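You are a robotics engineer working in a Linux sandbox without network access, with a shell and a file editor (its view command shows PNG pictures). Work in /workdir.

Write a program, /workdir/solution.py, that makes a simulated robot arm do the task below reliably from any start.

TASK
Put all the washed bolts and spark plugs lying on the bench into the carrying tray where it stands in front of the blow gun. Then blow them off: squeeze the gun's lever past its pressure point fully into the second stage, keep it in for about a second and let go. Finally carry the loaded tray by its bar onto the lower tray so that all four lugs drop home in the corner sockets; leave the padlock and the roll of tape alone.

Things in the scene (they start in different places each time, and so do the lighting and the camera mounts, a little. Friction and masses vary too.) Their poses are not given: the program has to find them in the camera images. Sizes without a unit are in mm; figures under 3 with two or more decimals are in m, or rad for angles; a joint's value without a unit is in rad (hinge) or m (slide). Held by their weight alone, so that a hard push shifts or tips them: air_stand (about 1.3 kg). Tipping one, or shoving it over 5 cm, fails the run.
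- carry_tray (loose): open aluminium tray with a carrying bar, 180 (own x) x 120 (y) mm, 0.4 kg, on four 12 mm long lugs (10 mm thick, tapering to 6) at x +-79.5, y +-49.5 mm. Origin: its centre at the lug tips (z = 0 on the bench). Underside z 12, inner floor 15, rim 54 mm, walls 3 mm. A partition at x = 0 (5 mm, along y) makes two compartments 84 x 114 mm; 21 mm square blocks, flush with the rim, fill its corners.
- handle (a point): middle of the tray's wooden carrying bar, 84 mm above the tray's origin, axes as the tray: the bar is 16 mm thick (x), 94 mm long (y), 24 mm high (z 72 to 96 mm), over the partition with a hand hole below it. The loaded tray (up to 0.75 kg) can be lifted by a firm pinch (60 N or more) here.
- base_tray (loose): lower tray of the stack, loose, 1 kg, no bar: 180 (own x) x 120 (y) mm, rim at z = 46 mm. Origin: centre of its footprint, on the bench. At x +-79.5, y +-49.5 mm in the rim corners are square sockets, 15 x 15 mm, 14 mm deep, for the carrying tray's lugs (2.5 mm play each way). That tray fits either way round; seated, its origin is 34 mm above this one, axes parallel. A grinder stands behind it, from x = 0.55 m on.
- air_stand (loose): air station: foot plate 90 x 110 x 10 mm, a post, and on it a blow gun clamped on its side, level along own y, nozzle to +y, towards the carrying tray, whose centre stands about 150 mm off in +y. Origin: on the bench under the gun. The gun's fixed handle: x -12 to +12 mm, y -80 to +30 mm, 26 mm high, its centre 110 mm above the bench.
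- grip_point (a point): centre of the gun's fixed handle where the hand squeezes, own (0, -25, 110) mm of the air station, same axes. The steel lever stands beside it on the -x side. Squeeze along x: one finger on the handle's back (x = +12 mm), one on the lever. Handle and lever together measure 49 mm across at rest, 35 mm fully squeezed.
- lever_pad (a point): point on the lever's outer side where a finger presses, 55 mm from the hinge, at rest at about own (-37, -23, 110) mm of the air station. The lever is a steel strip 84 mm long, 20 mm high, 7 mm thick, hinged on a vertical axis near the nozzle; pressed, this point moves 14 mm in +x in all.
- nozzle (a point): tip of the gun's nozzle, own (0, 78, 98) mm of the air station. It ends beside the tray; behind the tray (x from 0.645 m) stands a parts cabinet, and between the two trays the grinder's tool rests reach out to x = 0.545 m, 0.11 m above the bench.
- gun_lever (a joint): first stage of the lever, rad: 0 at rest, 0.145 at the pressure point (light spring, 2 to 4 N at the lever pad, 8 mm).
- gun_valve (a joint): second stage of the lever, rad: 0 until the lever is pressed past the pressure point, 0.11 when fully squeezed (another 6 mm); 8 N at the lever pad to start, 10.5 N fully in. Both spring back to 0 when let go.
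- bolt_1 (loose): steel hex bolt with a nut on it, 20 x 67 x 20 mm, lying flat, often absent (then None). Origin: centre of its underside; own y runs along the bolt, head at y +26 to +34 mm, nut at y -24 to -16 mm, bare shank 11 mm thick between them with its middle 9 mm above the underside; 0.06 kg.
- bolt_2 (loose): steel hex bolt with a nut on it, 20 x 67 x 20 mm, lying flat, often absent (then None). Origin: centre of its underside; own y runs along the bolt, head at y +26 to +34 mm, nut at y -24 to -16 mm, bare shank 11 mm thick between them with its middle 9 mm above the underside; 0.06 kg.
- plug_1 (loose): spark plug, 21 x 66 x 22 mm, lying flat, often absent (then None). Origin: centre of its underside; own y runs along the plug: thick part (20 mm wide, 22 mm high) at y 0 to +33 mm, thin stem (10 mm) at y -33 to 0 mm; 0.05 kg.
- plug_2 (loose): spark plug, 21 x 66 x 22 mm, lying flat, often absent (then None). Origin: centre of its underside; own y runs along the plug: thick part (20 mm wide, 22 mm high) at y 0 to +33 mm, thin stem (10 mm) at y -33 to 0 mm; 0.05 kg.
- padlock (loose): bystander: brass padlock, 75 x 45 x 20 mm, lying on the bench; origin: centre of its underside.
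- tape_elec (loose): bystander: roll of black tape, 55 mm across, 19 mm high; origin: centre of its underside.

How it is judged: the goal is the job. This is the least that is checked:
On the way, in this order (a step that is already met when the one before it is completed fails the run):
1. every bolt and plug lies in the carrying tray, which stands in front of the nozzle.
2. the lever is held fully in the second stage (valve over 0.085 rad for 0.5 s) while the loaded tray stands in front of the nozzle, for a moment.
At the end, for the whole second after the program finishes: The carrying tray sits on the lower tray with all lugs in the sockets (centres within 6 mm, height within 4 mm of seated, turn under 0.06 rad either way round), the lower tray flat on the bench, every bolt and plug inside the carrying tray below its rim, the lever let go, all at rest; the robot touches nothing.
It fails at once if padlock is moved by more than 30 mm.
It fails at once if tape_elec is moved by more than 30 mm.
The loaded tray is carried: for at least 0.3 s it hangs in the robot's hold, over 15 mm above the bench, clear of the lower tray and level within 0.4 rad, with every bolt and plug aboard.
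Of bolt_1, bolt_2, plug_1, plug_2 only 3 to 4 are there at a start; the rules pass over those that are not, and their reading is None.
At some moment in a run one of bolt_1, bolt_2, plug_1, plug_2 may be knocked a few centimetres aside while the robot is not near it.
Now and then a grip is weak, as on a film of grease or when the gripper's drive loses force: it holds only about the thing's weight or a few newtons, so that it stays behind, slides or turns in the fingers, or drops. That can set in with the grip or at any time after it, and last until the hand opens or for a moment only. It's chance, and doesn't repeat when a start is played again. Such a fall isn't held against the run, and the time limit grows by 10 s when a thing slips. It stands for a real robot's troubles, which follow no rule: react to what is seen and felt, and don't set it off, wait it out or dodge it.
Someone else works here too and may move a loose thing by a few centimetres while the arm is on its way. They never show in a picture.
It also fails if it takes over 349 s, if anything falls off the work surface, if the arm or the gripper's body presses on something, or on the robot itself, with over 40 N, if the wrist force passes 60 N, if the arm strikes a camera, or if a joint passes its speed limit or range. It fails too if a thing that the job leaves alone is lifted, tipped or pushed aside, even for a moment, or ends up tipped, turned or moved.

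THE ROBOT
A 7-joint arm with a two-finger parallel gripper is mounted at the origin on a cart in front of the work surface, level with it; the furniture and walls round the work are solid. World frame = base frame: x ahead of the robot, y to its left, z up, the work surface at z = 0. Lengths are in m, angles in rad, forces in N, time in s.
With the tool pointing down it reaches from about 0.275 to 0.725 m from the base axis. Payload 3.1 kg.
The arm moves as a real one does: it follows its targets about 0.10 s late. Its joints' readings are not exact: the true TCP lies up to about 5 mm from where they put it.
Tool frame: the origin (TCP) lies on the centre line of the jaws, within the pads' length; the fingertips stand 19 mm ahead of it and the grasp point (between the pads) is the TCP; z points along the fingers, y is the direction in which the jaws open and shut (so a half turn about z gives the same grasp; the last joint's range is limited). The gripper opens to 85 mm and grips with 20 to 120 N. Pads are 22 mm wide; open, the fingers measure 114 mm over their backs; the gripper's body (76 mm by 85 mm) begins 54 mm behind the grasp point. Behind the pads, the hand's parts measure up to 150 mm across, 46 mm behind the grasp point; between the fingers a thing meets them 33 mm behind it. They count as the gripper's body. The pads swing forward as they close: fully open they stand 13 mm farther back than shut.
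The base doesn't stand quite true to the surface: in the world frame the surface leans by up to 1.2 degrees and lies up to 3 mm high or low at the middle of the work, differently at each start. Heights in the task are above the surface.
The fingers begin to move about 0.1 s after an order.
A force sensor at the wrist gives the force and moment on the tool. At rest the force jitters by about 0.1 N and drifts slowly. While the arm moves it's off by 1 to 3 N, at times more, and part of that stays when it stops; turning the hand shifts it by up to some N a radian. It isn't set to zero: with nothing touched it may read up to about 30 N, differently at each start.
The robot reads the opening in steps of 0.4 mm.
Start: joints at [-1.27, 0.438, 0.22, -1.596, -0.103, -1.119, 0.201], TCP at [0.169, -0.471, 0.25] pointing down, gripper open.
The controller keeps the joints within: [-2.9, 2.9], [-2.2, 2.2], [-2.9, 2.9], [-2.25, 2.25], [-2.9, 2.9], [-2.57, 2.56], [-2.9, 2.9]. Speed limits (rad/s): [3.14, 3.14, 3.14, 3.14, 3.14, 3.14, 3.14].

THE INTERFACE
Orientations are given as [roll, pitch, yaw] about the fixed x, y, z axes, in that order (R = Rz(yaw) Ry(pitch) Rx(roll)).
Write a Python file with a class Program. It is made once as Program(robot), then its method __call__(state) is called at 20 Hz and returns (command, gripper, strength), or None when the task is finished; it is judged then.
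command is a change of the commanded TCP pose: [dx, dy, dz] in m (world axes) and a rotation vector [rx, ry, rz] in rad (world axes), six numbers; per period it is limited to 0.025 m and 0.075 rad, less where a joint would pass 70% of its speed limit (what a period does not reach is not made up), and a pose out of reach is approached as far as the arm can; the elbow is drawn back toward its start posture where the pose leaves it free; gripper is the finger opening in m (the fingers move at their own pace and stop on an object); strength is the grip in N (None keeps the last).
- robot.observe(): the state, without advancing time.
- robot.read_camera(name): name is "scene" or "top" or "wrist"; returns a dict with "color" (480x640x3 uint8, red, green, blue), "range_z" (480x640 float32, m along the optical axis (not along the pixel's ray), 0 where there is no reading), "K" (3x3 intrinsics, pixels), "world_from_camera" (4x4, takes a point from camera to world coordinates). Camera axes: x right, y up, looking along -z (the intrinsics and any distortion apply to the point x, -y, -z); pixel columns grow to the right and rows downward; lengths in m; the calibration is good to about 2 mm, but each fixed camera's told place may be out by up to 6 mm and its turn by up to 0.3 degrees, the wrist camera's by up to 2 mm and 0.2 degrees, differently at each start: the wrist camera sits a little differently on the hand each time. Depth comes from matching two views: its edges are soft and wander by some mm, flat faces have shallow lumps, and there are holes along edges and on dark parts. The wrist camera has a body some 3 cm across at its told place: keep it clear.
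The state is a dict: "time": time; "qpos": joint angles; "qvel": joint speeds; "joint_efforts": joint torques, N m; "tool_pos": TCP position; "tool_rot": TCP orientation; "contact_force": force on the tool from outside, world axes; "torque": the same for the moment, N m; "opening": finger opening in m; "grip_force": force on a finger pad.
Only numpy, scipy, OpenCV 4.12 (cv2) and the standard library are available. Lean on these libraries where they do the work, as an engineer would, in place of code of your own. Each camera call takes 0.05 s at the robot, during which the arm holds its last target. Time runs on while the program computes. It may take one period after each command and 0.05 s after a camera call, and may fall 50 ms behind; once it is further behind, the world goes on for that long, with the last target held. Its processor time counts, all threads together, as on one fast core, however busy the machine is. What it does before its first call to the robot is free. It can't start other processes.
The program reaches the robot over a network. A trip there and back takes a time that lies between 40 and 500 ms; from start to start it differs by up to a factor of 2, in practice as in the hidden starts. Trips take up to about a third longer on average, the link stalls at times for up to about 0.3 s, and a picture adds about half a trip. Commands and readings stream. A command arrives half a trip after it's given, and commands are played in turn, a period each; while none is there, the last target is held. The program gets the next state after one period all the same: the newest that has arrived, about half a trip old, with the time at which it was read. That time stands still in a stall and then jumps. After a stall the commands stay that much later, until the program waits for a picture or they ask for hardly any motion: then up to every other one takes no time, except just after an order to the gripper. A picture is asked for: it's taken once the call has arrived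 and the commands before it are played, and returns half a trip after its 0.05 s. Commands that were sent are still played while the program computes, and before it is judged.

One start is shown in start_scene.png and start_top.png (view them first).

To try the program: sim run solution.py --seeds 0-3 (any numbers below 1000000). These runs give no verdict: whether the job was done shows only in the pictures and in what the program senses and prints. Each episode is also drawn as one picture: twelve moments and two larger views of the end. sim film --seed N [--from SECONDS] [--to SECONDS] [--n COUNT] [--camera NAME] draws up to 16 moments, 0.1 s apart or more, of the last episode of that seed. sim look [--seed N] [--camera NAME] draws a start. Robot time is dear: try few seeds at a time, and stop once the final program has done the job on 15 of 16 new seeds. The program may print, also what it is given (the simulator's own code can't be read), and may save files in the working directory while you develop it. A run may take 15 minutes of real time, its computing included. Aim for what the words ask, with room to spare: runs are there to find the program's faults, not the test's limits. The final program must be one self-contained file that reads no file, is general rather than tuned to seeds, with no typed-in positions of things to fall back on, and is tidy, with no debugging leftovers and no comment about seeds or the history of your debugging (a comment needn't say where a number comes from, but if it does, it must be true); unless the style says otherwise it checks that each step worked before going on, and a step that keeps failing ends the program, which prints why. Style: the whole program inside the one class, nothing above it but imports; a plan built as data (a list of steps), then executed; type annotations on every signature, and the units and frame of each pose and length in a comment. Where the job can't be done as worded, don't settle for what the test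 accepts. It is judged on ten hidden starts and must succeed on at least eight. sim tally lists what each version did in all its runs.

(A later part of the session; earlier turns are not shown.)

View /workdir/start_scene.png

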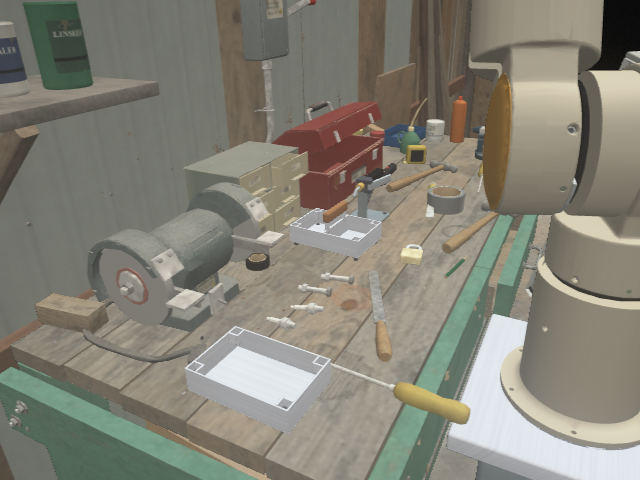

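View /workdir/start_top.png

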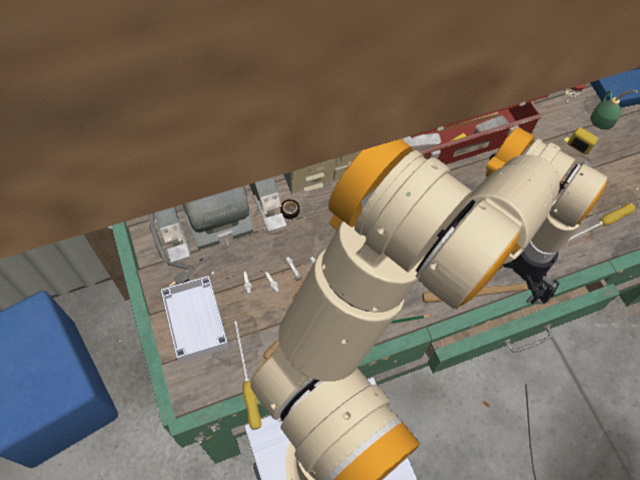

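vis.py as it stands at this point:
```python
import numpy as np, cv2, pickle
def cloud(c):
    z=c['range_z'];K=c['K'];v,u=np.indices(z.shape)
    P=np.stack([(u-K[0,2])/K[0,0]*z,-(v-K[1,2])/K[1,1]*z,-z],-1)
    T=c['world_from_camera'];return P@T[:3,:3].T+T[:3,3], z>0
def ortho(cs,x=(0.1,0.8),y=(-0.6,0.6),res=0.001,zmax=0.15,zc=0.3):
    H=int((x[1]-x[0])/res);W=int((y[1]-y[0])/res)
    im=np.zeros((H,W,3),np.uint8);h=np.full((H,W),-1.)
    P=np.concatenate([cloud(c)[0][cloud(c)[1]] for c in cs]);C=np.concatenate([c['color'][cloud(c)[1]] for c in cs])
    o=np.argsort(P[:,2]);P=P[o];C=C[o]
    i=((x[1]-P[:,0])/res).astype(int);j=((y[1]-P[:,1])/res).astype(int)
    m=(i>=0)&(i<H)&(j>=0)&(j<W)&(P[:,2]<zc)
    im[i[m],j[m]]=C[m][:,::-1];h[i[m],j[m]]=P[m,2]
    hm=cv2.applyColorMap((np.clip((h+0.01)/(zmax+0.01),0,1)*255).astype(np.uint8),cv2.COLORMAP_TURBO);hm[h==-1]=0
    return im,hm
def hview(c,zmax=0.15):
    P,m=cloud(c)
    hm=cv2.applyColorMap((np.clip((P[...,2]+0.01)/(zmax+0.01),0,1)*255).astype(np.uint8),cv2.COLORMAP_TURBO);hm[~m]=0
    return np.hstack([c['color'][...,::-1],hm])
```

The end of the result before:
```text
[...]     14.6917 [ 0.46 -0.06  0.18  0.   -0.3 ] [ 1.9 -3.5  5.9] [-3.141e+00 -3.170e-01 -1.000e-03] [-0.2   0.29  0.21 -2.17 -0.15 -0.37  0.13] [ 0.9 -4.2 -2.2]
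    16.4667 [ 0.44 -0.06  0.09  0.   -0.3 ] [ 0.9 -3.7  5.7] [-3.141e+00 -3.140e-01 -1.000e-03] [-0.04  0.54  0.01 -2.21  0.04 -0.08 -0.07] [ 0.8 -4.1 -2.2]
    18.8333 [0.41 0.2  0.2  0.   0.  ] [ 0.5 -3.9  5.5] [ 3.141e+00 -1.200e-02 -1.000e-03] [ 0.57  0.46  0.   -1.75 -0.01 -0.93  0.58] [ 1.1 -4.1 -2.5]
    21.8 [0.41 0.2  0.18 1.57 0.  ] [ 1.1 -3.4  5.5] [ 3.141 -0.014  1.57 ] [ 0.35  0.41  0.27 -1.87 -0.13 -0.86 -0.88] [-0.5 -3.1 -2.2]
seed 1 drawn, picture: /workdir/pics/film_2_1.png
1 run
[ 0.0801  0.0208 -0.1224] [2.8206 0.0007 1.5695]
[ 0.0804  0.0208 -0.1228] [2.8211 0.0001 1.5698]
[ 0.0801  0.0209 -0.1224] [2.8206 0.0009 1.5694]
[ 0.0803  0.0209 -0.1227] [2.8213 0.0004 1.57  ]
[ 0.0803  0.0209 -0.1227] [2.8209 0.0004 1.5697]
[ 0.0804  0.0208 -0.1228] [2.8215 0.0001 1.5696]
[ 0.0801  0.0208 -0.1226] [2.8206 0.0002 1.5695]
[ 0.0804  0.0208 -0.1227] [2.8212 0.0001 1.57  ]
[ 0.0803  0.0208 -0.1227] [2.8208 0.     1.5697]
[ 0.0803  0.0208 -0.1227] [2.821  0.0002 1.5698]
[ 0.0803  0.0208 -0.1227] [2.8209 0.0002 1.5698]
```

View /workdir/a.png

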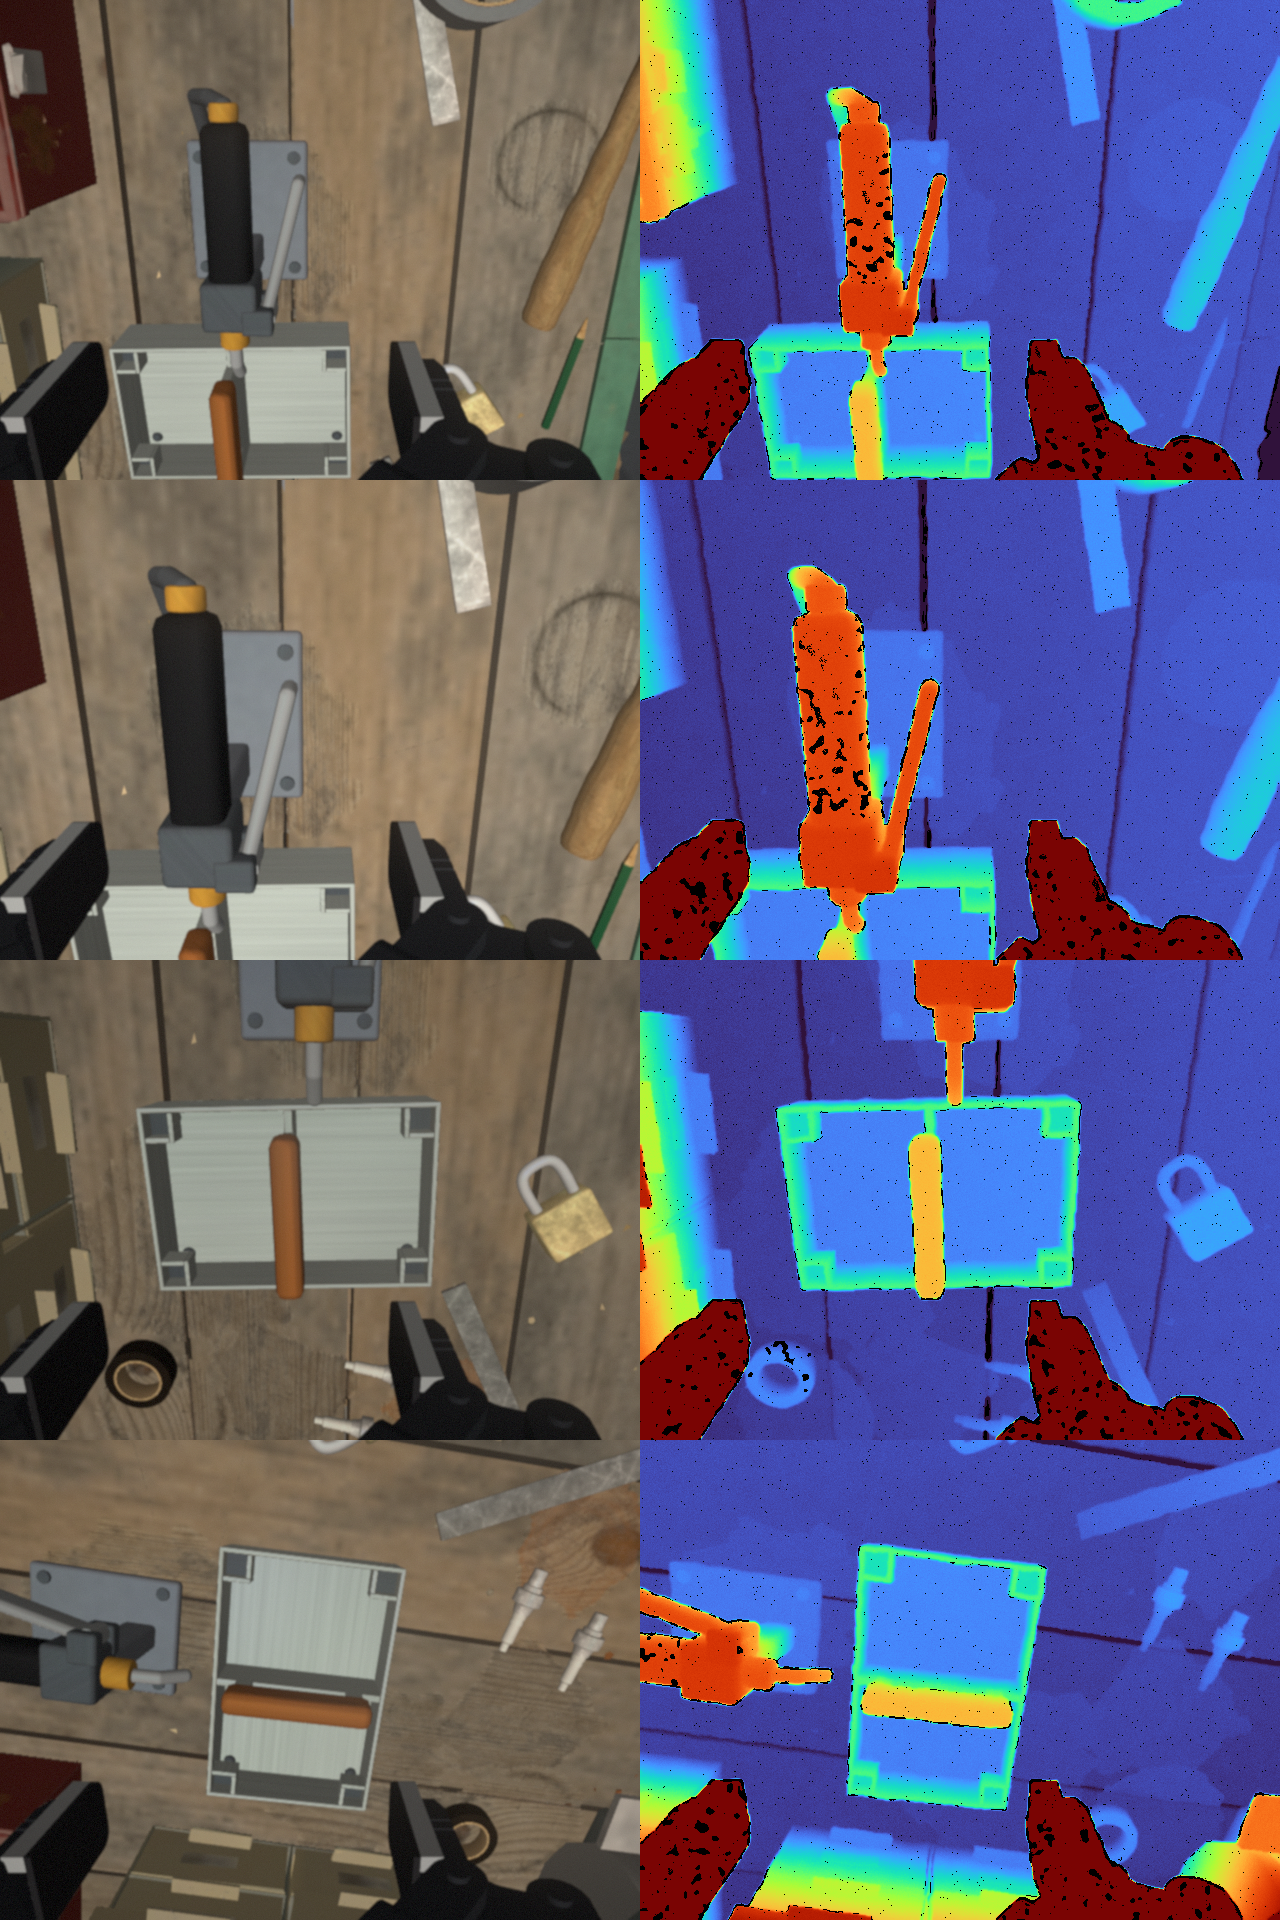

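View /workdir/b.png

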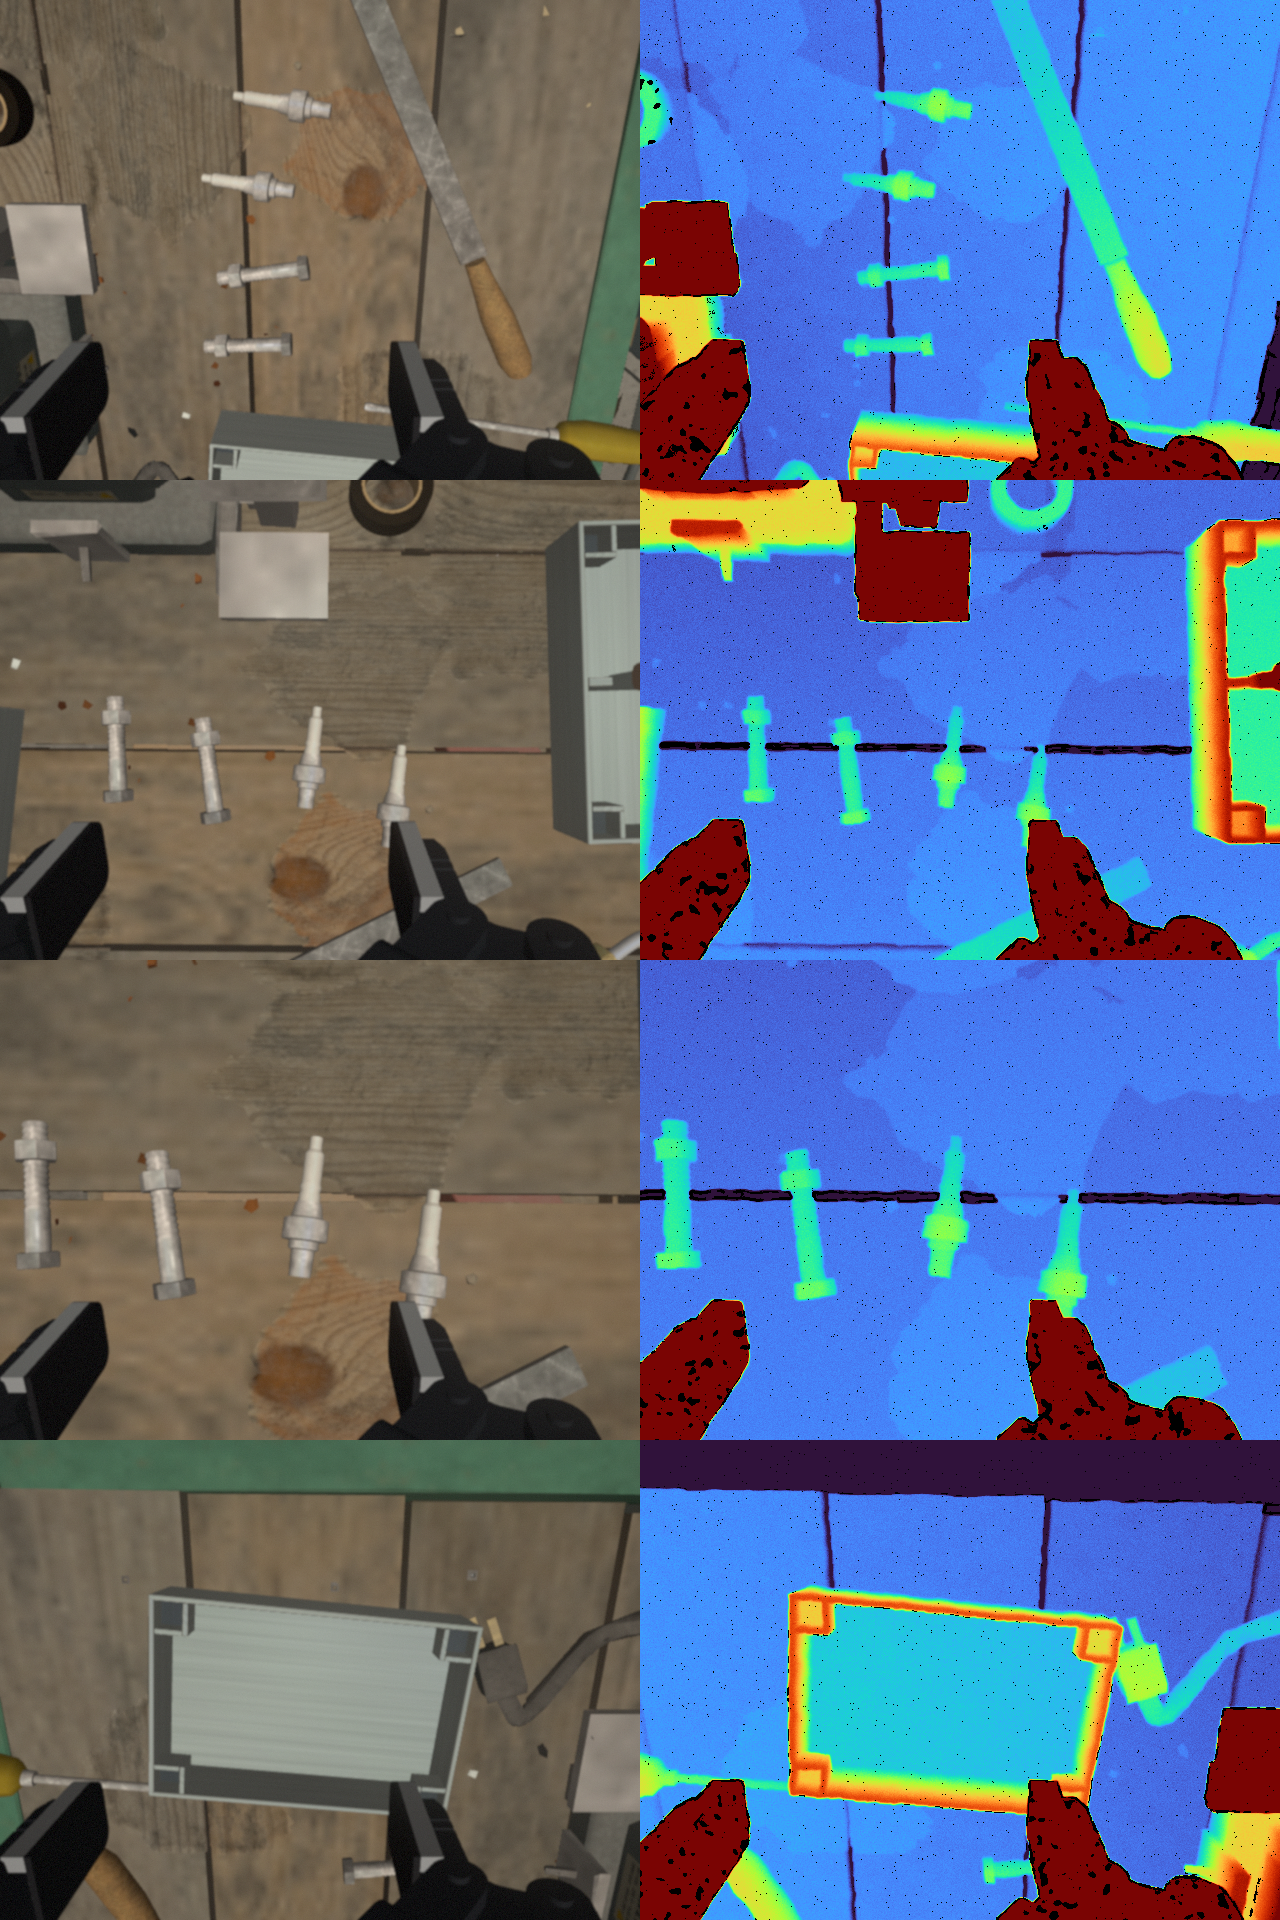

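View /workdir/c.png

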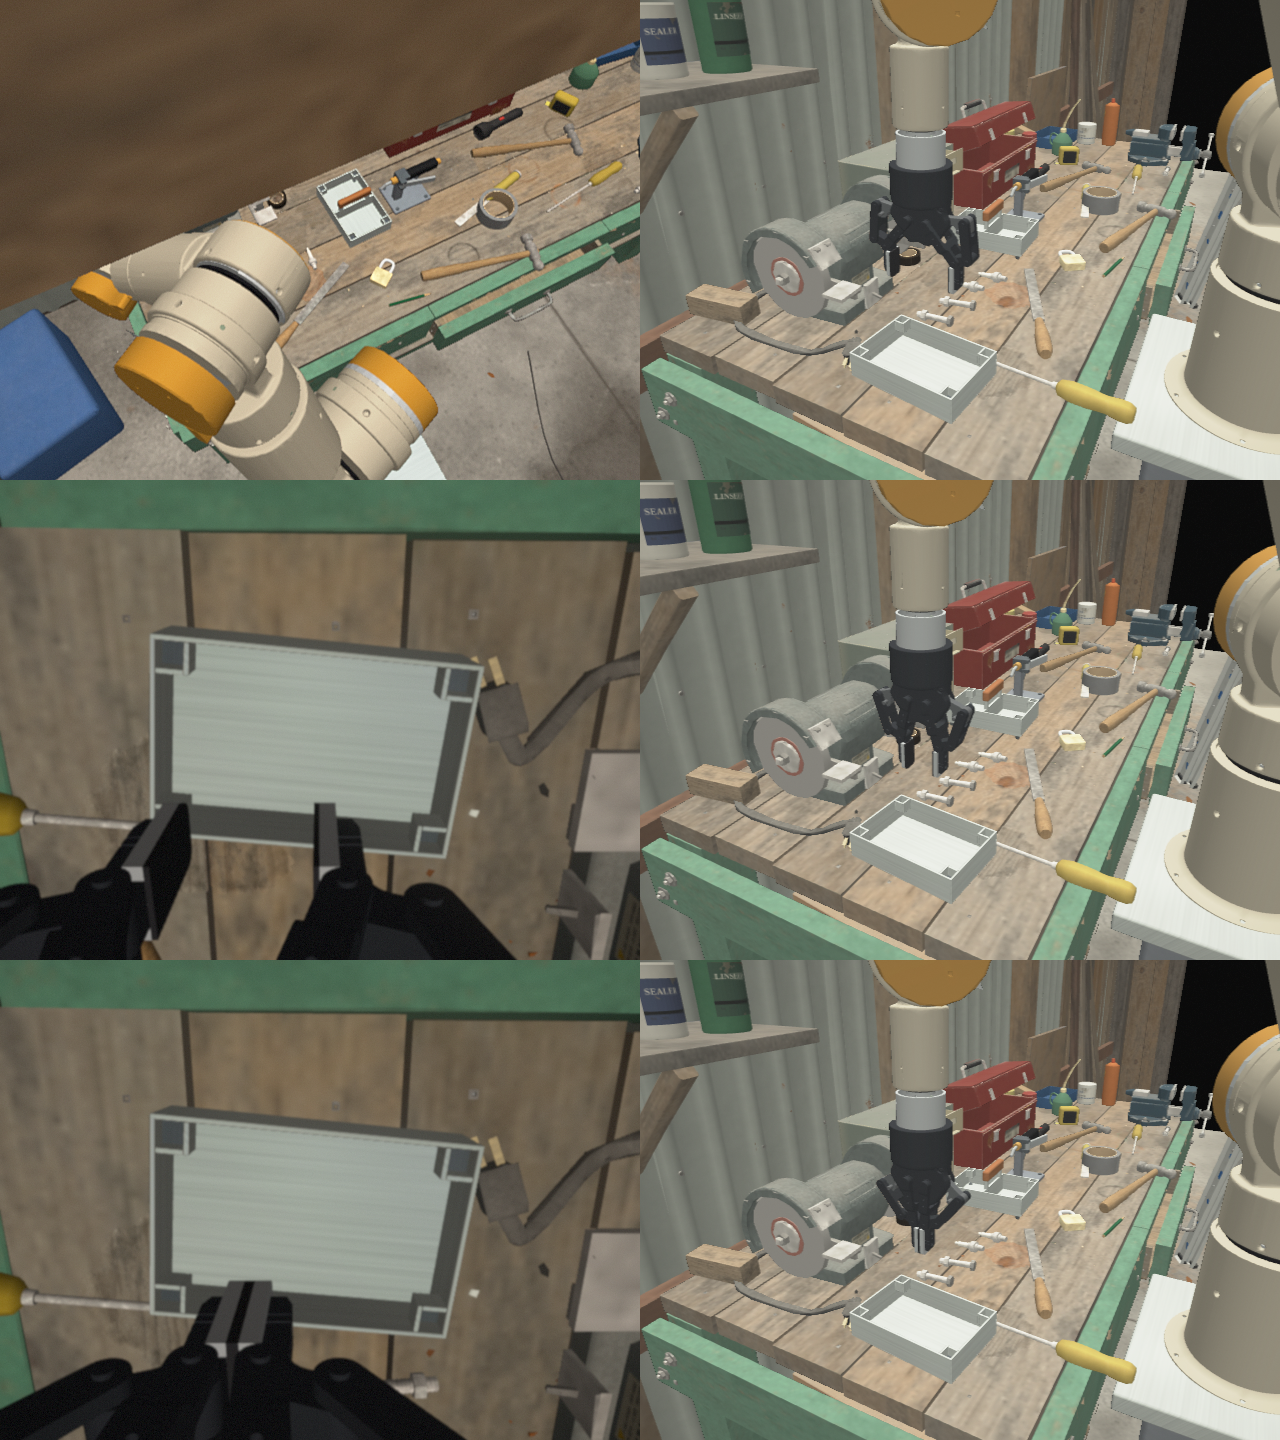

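```bash
cd /workdir; python3 -c "
from vis import *
from scipy.spatial.transform import Rotation as Ro
np.set_printoptions(precision=2,suppress=True,linewidth=200)
log,p=pickle.load(open('d/e1.pkl','rb'))
for i in list(range(0,110,3))+list(range(len(log)-90,len(log),2)):
    st,c,op=log[i];print(i,round(st['time'],2),c[:3]*1e3,(st['tool_pos']-c[:3])*1e3,round(st['tool_rot'][1]*1e3,1),st['contact_force'],round(abs(st['qvel']).max(),3),op,round(st['opening'],4),round(st['grip_force'],1))
cv2.imwrite('a.png',np.vstack(ortho([c for c in p if c['n']=='wrist']+[p[0]],x=(0.15,0.8),y=(-0.7,0.4),zmax=0.25,zc=0.3)))
for k in (9,12,14):
    c=p[k];P,m=cloud(c);R=Ro.from_euler('xyz',c['st']['tool_rot']).as_matrix();Q=(P[m]-c['st']['tool_pos'])@R*1e3
    print(c['st']['opening'])
    for z in range(20,-50,-5):
        q=Q[(Q[:,2]>z)&(Q[:,2]<z+5)]
        if len(q)>20:print(z,[np.percentile(q[q[:,1]*s>0,1],[2,98]) for s in (-1,1) if (q[:,1]*s>0).any()],np.percentile(q[:,0],[2,50,98]))
"
```

View /workdir/a.png

View /workdir/pics/film_2_1.png

```text
0 0.0 [ 169.76 -466.79  244.79] [-1.58 -0.09 -0.03] 13.4 [ 0.9  -5.72 -2.6 ] 0.012 0.085 0.0853 0.0
3 0.34 [ 191.28 -465.62  245.15] [-23.25  -1.34  -0.31] 13.3 [ 0.68 -5.84 -2.26] 0.003 0.085 0.0853 0.0
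6 0.49 [ 232.29 -463.4   245.84] [-63.37  -3.71  -0.73] 12.5 [-1.32 -5.14 -2.57] 0.275 0.085 0.0849 0.0
9 0.64 [ 285.48 -460.53  246.74] [-93.8   -7.94   2.81] 1.6 [-0.59 -6.22 -3.14] 0.695 0.085 0.0849 0.0
12 0.79 [ 343.54 -457.38  247.71] [-109.46   -8.7     2.2 ] 0.9 [-0.19 -5.69 -2.67] 0.975 0.085 0.0849 0.0
15 0.94 [ 399.16 -454.37  248.64] [-111.01   -8.89    1.88] -1.1 [ 0.53 -5.56 -2.65] 0.981 0.085 0.0849 0.0
18 1.09 [ 445.04 -451.89  249.41] [-102.2    -8.52    1.71] -2.6 [-1.5  -5.08 -2.4 ] 1.031 0.085 0.0849 0.0
21 1.24 [ 473.86 -450.33  249.9 ] [-74.69  -6.78   1.48] -4.4 [ 0.32 -6.01 -2.71] 0.909 0.085 0.0849 0.0
24 1.38 [ 480. -450.  250.] [-37.03  -4.41   1.18] -5.5 [ 2.31 -5.17 -1.8 ] 0.825 0.085 0.0849 0.0
27 1.54 [ 480. -450.  250.] [-5.98 -2.24  0.48] -5.7 [ 1.38 -5.62 -2.26] 0.417 0.085 0.0849 0.0
30 1.68 [ 480. -450.  250.] [-0.23 -2.33  1.06] -7.0 [ 0.36 -5.58 -2.72] 0.043 0.085 0.0849 0.0
33 1.83 [ 480. -450.  250.] [-0.32 -2.28  1.17] -7.8 [ 0.28 -5.53 -2.67] 0.033 0.085 0.0849 0.0
36 1.99 [ 480. -450.  250.] [ 0.84 -2.16  2.38] -9.5 [ 0.13 -5.85 -2.83] 0.024 0.085 0.0849 0.0
39 2.14 [ 480. -450.  250.] [ 1.98 -2.05  4.48] -12.2 [ 0.3  -5.45 -2.57] 0.02 0.085 0.0849 0.0
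42 2.29 [ 480. -450.  250.] [ 1.95 -2.84  5.45] -13.4 [ 0.65 -5.77 -2.31] 0.025 0.085 0.0849 0.0
45 2.72 [ 480.   -450.    242.72] [ 1.36 -4.35 13.62] -14.7 [ 0.32 -6.   -2.39] 0.014 0.085 0.0849 0.0
48 2.87 [ 480. -450.  215.] [ 1.02 -3.89 40.81] -13.9 [ 0.38 -5.69 -2.48] 0.011 0.085 0.0849 0.0
51 3.01 [ 480.   -450.    187.28] [ 2.11 -3.34 63.3 ] -16.3 [ 0.04 -5.68 -1.67] 0.401 0.085 0.0849 0.0
54 3.17 [ 480. -450.  180.] [ 0.07 -5.77 43.44] -20.1 [-0.08 -6.06 -2.26] 0.484 0.085 0.0849 0.0
57 3.32 [ 480. -450.  180.] [-2.02 -5.68 15.33] -15.5 [-0.05 -5.93 -4.39] 0.254 0.085 0.0849 0.0
60 3.47 [ 480. -450.  180.] [-1.75 -6.35  8.  ] -15.8 [ 0.35 -6.2  -2.42] 0.028 0.085 0.0849 0.0
63 3.62 [ 480. -450.  180.] [ 0.2  -5.23  7.87] -16.7 [ 0.65 -5.8  -2.69] 0.016 0.085 0.0849 0.0
66 3.77 [ 480. -450.  180.] [ 0.82 -4.24  6.57] -14.7 [ 0.44 -5.61 -2.86] 0.007 0.085 0.0849 0.0
69 3.92 [ 480. -450.  180.] [ 0.9  -4.16  6.13] -14.4 [ 0.21 -5.66 -2.69] 0.002 0.085 0.0849 0.0
72 4.07 [ 480. -450.  180.] [ 0.68 -3.9   5.78] -13.9 [ 0.46 -5.57 -2.56] 0.009 0.085 0.0849 0.0
75 4.5 [ 483.19 -440.44  182.55] [ -2.71 -13.21   2.93] -13.5 [ 0.33 -5.69 -2.46] 0.003 0.085 0.0849 0.0
78 4.65 [ 496.5 -400.5  193.2] [-16.01 -53.15  -7.74] -13.6 [ 0.48 -6.1  -2.45] 0.023 0.085 0.0849 0.0
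81 4.8 [ 513.5 -349.5  206.8] [-31.38 -92.36 -24.03] -6.8 [-1.   -8.25 -3.9 ] 0.365 0.085 0.0849 0.0
84 4.95 [ 526.81 -309.56  217.45] [-28.91 -89.46 -22.14] -7.4 [-1.24 -7.7  -3.04] 0.53 0.085 0.0849 0.0
87 5.1 [ 530. -300.  220.] [-13.64 -47.05  -9.5 ] -8.9 [ 0.46 -4.71 -2.52] 0.533 0.085 0.0849 0.0
90 5.25 [ 530. -300.  220.] [ 0.88 -7.82  1.38] -9.9 [ 0.88 -3.35 -3.65] 0.276 0.085 0.0849 0.0
93 5.4 [ 530. -300.  220.] [ 2.74 -2.02  4.09] -12.5 [ 0.15 -6.42 -2.86] 0.061 0.085 0.0849 0.0
96 5.55 [ 530. -300.  220.] [ 2.11 -2.57  4.22] -13.3 [ 1.12 -5.4  -2.04] 0.017 0.085 0.0849 0.0
99 5.7 [ 530. -300.  220.] [ 1.2  -2.54  4.11] -12.4 [ 0.34 -5.84 -2.65] 0.015 0.085 0.0849 0.0
102 5.85 [ 530. -300.  220.] [ 0.76 -3.02  4.78] -13.2 [ 0.16 -6.13 -2.44] 0.008 0.085 0.0849 0.0
105 6.0 [ 530. -300.  220.] [ 0.55 -2.9   4.89] -12.6 [-0.18 -6.33 -2.34] 0.012 0.085 0.0849 0.0
108 6.42 [ 529.64 -300.    220.36] [ 0.98 -3.47  4.99] -13.4 [ 0.21 -5.91 -2.35] 0.007 0.085 0.0849 0.0
359 20.3 [410.   200.   183.46] [ 0.71 -4.03 10.29] -12.9 [ 0.14 -3.39 -2.9 ] 1.255 0.085 0.0849 0.0
361 20.4 [410.   200.   182.19] [ 0.74 -4.11  9.87] -12.8 [-0.33 -3.4  -2.9 ] 1.199 0.085 0.0849 0.0
363 20.5 [410.   200.   181.17] [ 0.75 -4.14  9.31] -12.8 [ 0.29 -2.84 -2.81] 1.105 0.085 0.0849 0.0
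365 20.6 [410.   200.   180.44] [ 0.77 -4.2   8.62] -12.8 [-0.72 -3.75 -2.93] 0.894 0.085 0.0849 0.0
367 20.7 [410.   200.   180.05] [ 0.8  -4.25  7.86] -12.8 [ 0.44 -3.14 -1.83] 0.812 0.085 0.0849 0.0
369 20.8 [410. 200. 180.] [ 0.81 -4.28  6.91] -12.8 [-0.59 -3.66 -2.54] 0.64 0.085 0.0849 0.0
371 20.9 [410. 200. 180.] [ 0.85 -4.3   6.31] -12.8 [-0.93 -4.29 -2.9 ] 0.412 0.085 0.0849 0.0
373 21.0 [410. 200. 180.] [ 0.98 -4.18  6.31] -13.2 [-0.53 -2.88 -2.26] 0.171 0.085 0.0849 0.0
375 21.1 [410. 200. 180.] [ 1.19 -5.09  6.33] -12.4 [-0.34 -2.96 -2.52] 0.074 0.085 0.0849 0.0
377 21.2 [410. 200. 180.] [ 1.1  -7.08  6.62] -10.1 [-0.63 -3.5  -2.87] 0.081 0.085 0.0849 0.0
379 21.3 [410. 200. 180.] [ 1.37 -5.62  7.  ] -12.3 [-0.32 -3.07 -2.31] 0.065 0.085 0.0849 0.0
381 21.4 [410. 200. 180.] [ 1.29 -4.51  6.44] -13.1 [-0.68 -3.3  -2.35] 0.063 0.085 0.0849 0.0
383 21.5 [410. 200. 180.] [ 1.02 -4.07  5.89] -13.2 [-0.76 -3.24 -2.49] 0.06 0.085 0.0849 0.0
385 21.6 [410. 200. 180.] [ 0.98 -3.74  5.66] -13.5 [-0.71 -3.32 -2.49] 0.056 0.085 0.0849 0.0
387 21.69 [410. 200. 180.] [ 1.03 -3.57  5.6 ] -13.8 [-0.51 -3.04 -2.2 ] 0.053 0.085 0.0849 0.0
389 21.8 [410. 200. 180.] [ 1.09 -3.44  5.55] -14.0 [-0.49 -3.15 -2.22] 0.051 0.04 0.0849 0.0
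391 22.69 [410. 200. 180.] [ 0.82 -3.56  5.5 ] -13.5 [-0.47 -3.3  -2.3 ] 0.002 0.04 0.0849 0.0
393 22.79 [410. 200. 180.] [ 0.81 -3.59  5.51] -13.5 [-0.5  -3.17 -2.28] 0.004 0.04 0.0849 0.0
395 22.89 [410. 200. 180.] [ 0.85 -3.84  5.64] -13.6 [-0.29 -3.09 -2.34] 0.043 0.04 0.0783 0.0
397 22.99 [410. 200. 180.] [ 0.96 -3.86  5.59] -13.5 [-0.39 -3.19 -2.34] 0.046 0.04 0.0646 0.0
399 23.09 [410. 200. 180.] [ 0.84 -3.74  5.5 ] -13.4 [-0.6  -3.01 -2.55] 0.04 0.04 0.0498 0.0
401 23.19 [410. 200. 180.] [ 0.79 -3.67  5.5 ] -13.4 [-0.5  -3.13 -2.32] 0.04 0.04 0.04 0.0
403 23.29 [410. 200. 180.] [ 0.79 -3.65  5.51] -13.4 [-0.45 -3.16 -2.31] 0.036 0.04 0.04 0.0
405 23.39 [410. 200. 180.] [ 0.8  -3.66  5.51] -13.4 [-0.52 -3.18 -2.34] 0.034 0.04 0.04 0.0
407 23.49 [410. 200. 180.] [ 0.78 -3.65  5.51] -13.4 [-0.47 -3.22 -2.28] 0.035 0.04 0.04 0.0
409 23.59 [410. 200. 180.] [ 0.79 -3.65  5.52] -13.4 [-0.56 -3.1  -2.21] 0.035 0.04 0.04 0.0
411 23.69 [410. 200. 180.] [ 0.8  -3.66  5.52] -13.4 [-0.51 -3.05 -2.31] 0.037 0.04 0.04 0.0
413 23.79 [410. 200. 180.] [ 0.79 -3.66  5.51] -13.4 [-0.56 -3.08 -2.24] 0.032 0.04 0.04 0.0
415 23.89 [410. 200. 180.] [ 0.78 -3.67  5.51] -13.4 [-0.46 -3.12 -2.28] 0.029 0.04 0.04 0.0
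417 23.98 [410. 200. 180.] [ 0.78 -3.67  5.51] -13.4 [-0.55 -3.03 -2.33] 0.03 0.04 0.04 0.0
419 24.09 [410. 200. 180.] [ 0.79 -3.66  5.52] -13.4 [-0.44 -3.04 -2.25] 0.028 0.0 0.04 0.0
421 24.72 [410. 200. 180.] [ 0.78 -3.64  5.5 ] -13.4 [-0.46 -2.98 -2.32] 0.001 0.0 0.04 0.0
423 24.82 [410. 200. 180.] [ 0.8  -3.63  5.52] -13.4 [-0.51 -3.1  -2.29] 0.001 0.0 0.04 0.0
425 24.92 [410. 200. 180.] [ 0.75 -3.84  5.57] -13.4 [-0.66 -3.21 -2.61] 0.027 0.0 0.034 0.0
427 25.02 [410. 200. 180.] [ 0.9  -3.7   5.58] -13.6 [-0.42 -3.31 -2.52] 0.026 0.0 0.0193 0.0
429 25.12 [410. 200. 180.] [ 0.89 -3.6   5.5 ] -13.6 [-0.4  -3.2  -2.34] 0.022 0.0 0.0042 0.0
431 25.22 [410. 200. 180.] [ 0.67 -3.73  5.47] -13.2 [-0.44 -3.1  -2.37] 0.023 0.0 0.0 0.0
433 25.32 [410. 200. 180.] [ 0.71 -3.71  5.5 ] -13.2 [-0.35 -3.09 -2.31] 0.023 0.0 0.0 0.0
435 25.41 [410. 200. 180.] [ 0.74 -3.69  5.51] -13.3 [-0.42 -3.11 -2.45] 0.021 0.0 0.0 0.0
437 25.52 [410. 200. 180.] [ 0.77 -3.66  5.52] -13.4 [-0.52 -3.07 -2.38] 0.021 0.0 0.0 0.0
439 25.62 [410. 200. 180.] [ 0.81 -3.65  5.52] -13.5 [-0.4  -2.99 -2.4 ] 0.021 0.0 0.0 0.0
441 25.72 [410. 200. 180.] [ 0.84 -3.62  5.52] -13.5 [-0.46 -3.03 -2.47] 0.018 0.0 0.0 0.0
443 25.82 [410. 200. 180.] [ 0.87 -3.61  5.52] -13.6 [-0.49 -3.07 -2.34] 0.019 0.0 0.0 0.0
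445 25.92 [410. 200. 180.] [ 0.88 -3.58  5.52] -13.6 [-0.21 -2.98 -2.48] 0.017 0.0 0.0 0.0
447 26.02 [410. 200. 180.] [ 0.7  -3.74  5.52] -13.2 [-0.4  -3.09 -2.44] 0.017 0.0 0.0 0.0
0.084942
20 [array([-82.81, -50.37]), array([44.6 , 71.17])] [-50.24 -13.79  -0.89]
15 [array([-74.23, -48.1 ]), array([43.69, 85.79])] [-50.55 -11.81   2.1 ]
10 [array([-72.9, -45.6]), array([43.04, 67.87])] [-41.79  -7.08   4.54]
5 [array([-64.92, -43.32]), array([42.17, 63.48])] [-32.47  -1.11   7.29]
0 [array([-62.75, -42.56]), array([41.78, 73.86])] [-23.15   1.53   9.83]
-5 [array([-57.62, -42.39]), array([41.81, 62.51])] [-16.99   5.21  10.28]
-10 [array([-56.28, -42.37]), array([41.83, 56.89])] [-13.46   5.56  10.39]
-15 [array([-56.21, -42.31]), array([41.88, 59.06])] [-11.98   5.73  10.34]
-20 [array([-55.72, -42.36]), array([41.75, 55.7 ])] [-11.5    5.77  10.26]
-25 [array([-55.13, -42.31]), array([41.8 , 55.36])] [-10.81   6.19  10.34]
-30 [array([-50.36, -42.26]), array([40.96, 71.33])] [-9.69  6.37 10.42]
-35 [array([-48.61, -42.34]), array([41.05, 75.69])] [-6.69  6.13 10.89]
-40 [array([-46.36, -41.18]), array([41.04, 69.98])] [ 3.56 10.46 12.71]
-45 [array([-43.26, -38.06]), array([38.63, 71.7 ])] [ 5.34 10.69 12.51]
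0.040014
20 [array([-47.23, -21.62]), array([19.12, 35.63])] [-29.65  -3.74   6.  ]
15 [array([-44.91, -20.15]), array([16.37, 62.25])] [-36.32  -1.83   8.5 ]
10 [array([-35.99, -19.9 ]), array([19.26, 38.93])] [-21.22   4.55  10.26]
5 [array([-38.03, -20.01]), array([19.33, 34.  ])] [-18.55   5.94  10.41]
0 [array([-34.23, -19.95]), array([19.39, 34.43])] [-14.27   6.23  10.38]
-5 [array([-34.46, -20.03]), array([20.01, 44.87])] [-10.55   6.26  10.3 ]
-10 [array([-33.31, -19.99]), array([19.76, 50.59])] [-13.85   6.21  10.39]
-15 [array([-34.35, -19.95]), array([19.8 , 48.09])] [-11.36   6.45  10.43]
-20 [array([-35.7 , -20.07]), array([19.78, 49.41])] [-11.19   7.07  10.43]
-25 [array([-43.49, -20.49]), array([19.53, 53.34])] [-9.31  6.08 11.73]
-30 [array([-46.23, -21.61]), array([20.63, 49.79])] [-6.79 10.35 12.66]
-35 [array([-46.64, -20.69]), array([20.42, 50.7 ])] [-2.72 10.56 12.6 ]
-40 [array([-45.7 , -19.29]), array([19.81, 51.97])] [-1.56  8.86 11.89]
-45 [array([-43.42, -17.42]), array([19.34, 54.42])] [ 4.64 10.84 13.56]
0.0
20 [array([-70.39,  -0.49]), array([ 3.78, 11.82])] [-33.41   3.27   6.92]
15 [array([-63.71,  -3.21]), array([ 0.96, 27.14])] [-24.75   3.24   9.17]
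10 [array([-57.85,  -0.22]), array([ 0.23, 26.31])] [-21.75   9.54  10.16]
5 [array([-29.69,  -0.3 ]), array([ 0.34, 14.84])] [-14.1    9.44  10.31]
0 [array([-19.57,  -0.7 ]), array([ 0.81, 13.29])] [-7.41  6.5  10.48]
-5 [array([-45.4 ,  -0.43]), array([ 0.48, 15.71])] [-6.7   8.08 10.45]
-10 [array([-46.72,  -0.34]), array([ 0.29, 24.68])] [-5.29  7.   10.38]
-15 [array([-50.89,  -0.24]), array([ 0.17, 20.92])] [-3.67  9.43 10.42]
-20 [array([-41.15,  -0.21]), array([ 0.1 , 31.23])] [-3.8   8.67 10.46]
-25 [array([-41.28,  -0.46]), array([ 0.68, 32.84])] [-3.47 10.09 12.36]
-30 [array([-33.79,  -2.02]), array([ 1.86, 31.94])] [-7.08 10.41 12.55]
-35 [array([-35.04,  -2.83]), array([ 2.86, 34.48])] [-5.48 10.66 12.61]
-40 [array([-38.45,  -3.37]), array([ 3.84, 37.35])] [-1.64 10.34 11.65]
-45 [array([-40.95,  -3.81]), array([ 8.44, 42.41])] [ 5.89 10.68 13.76]
```

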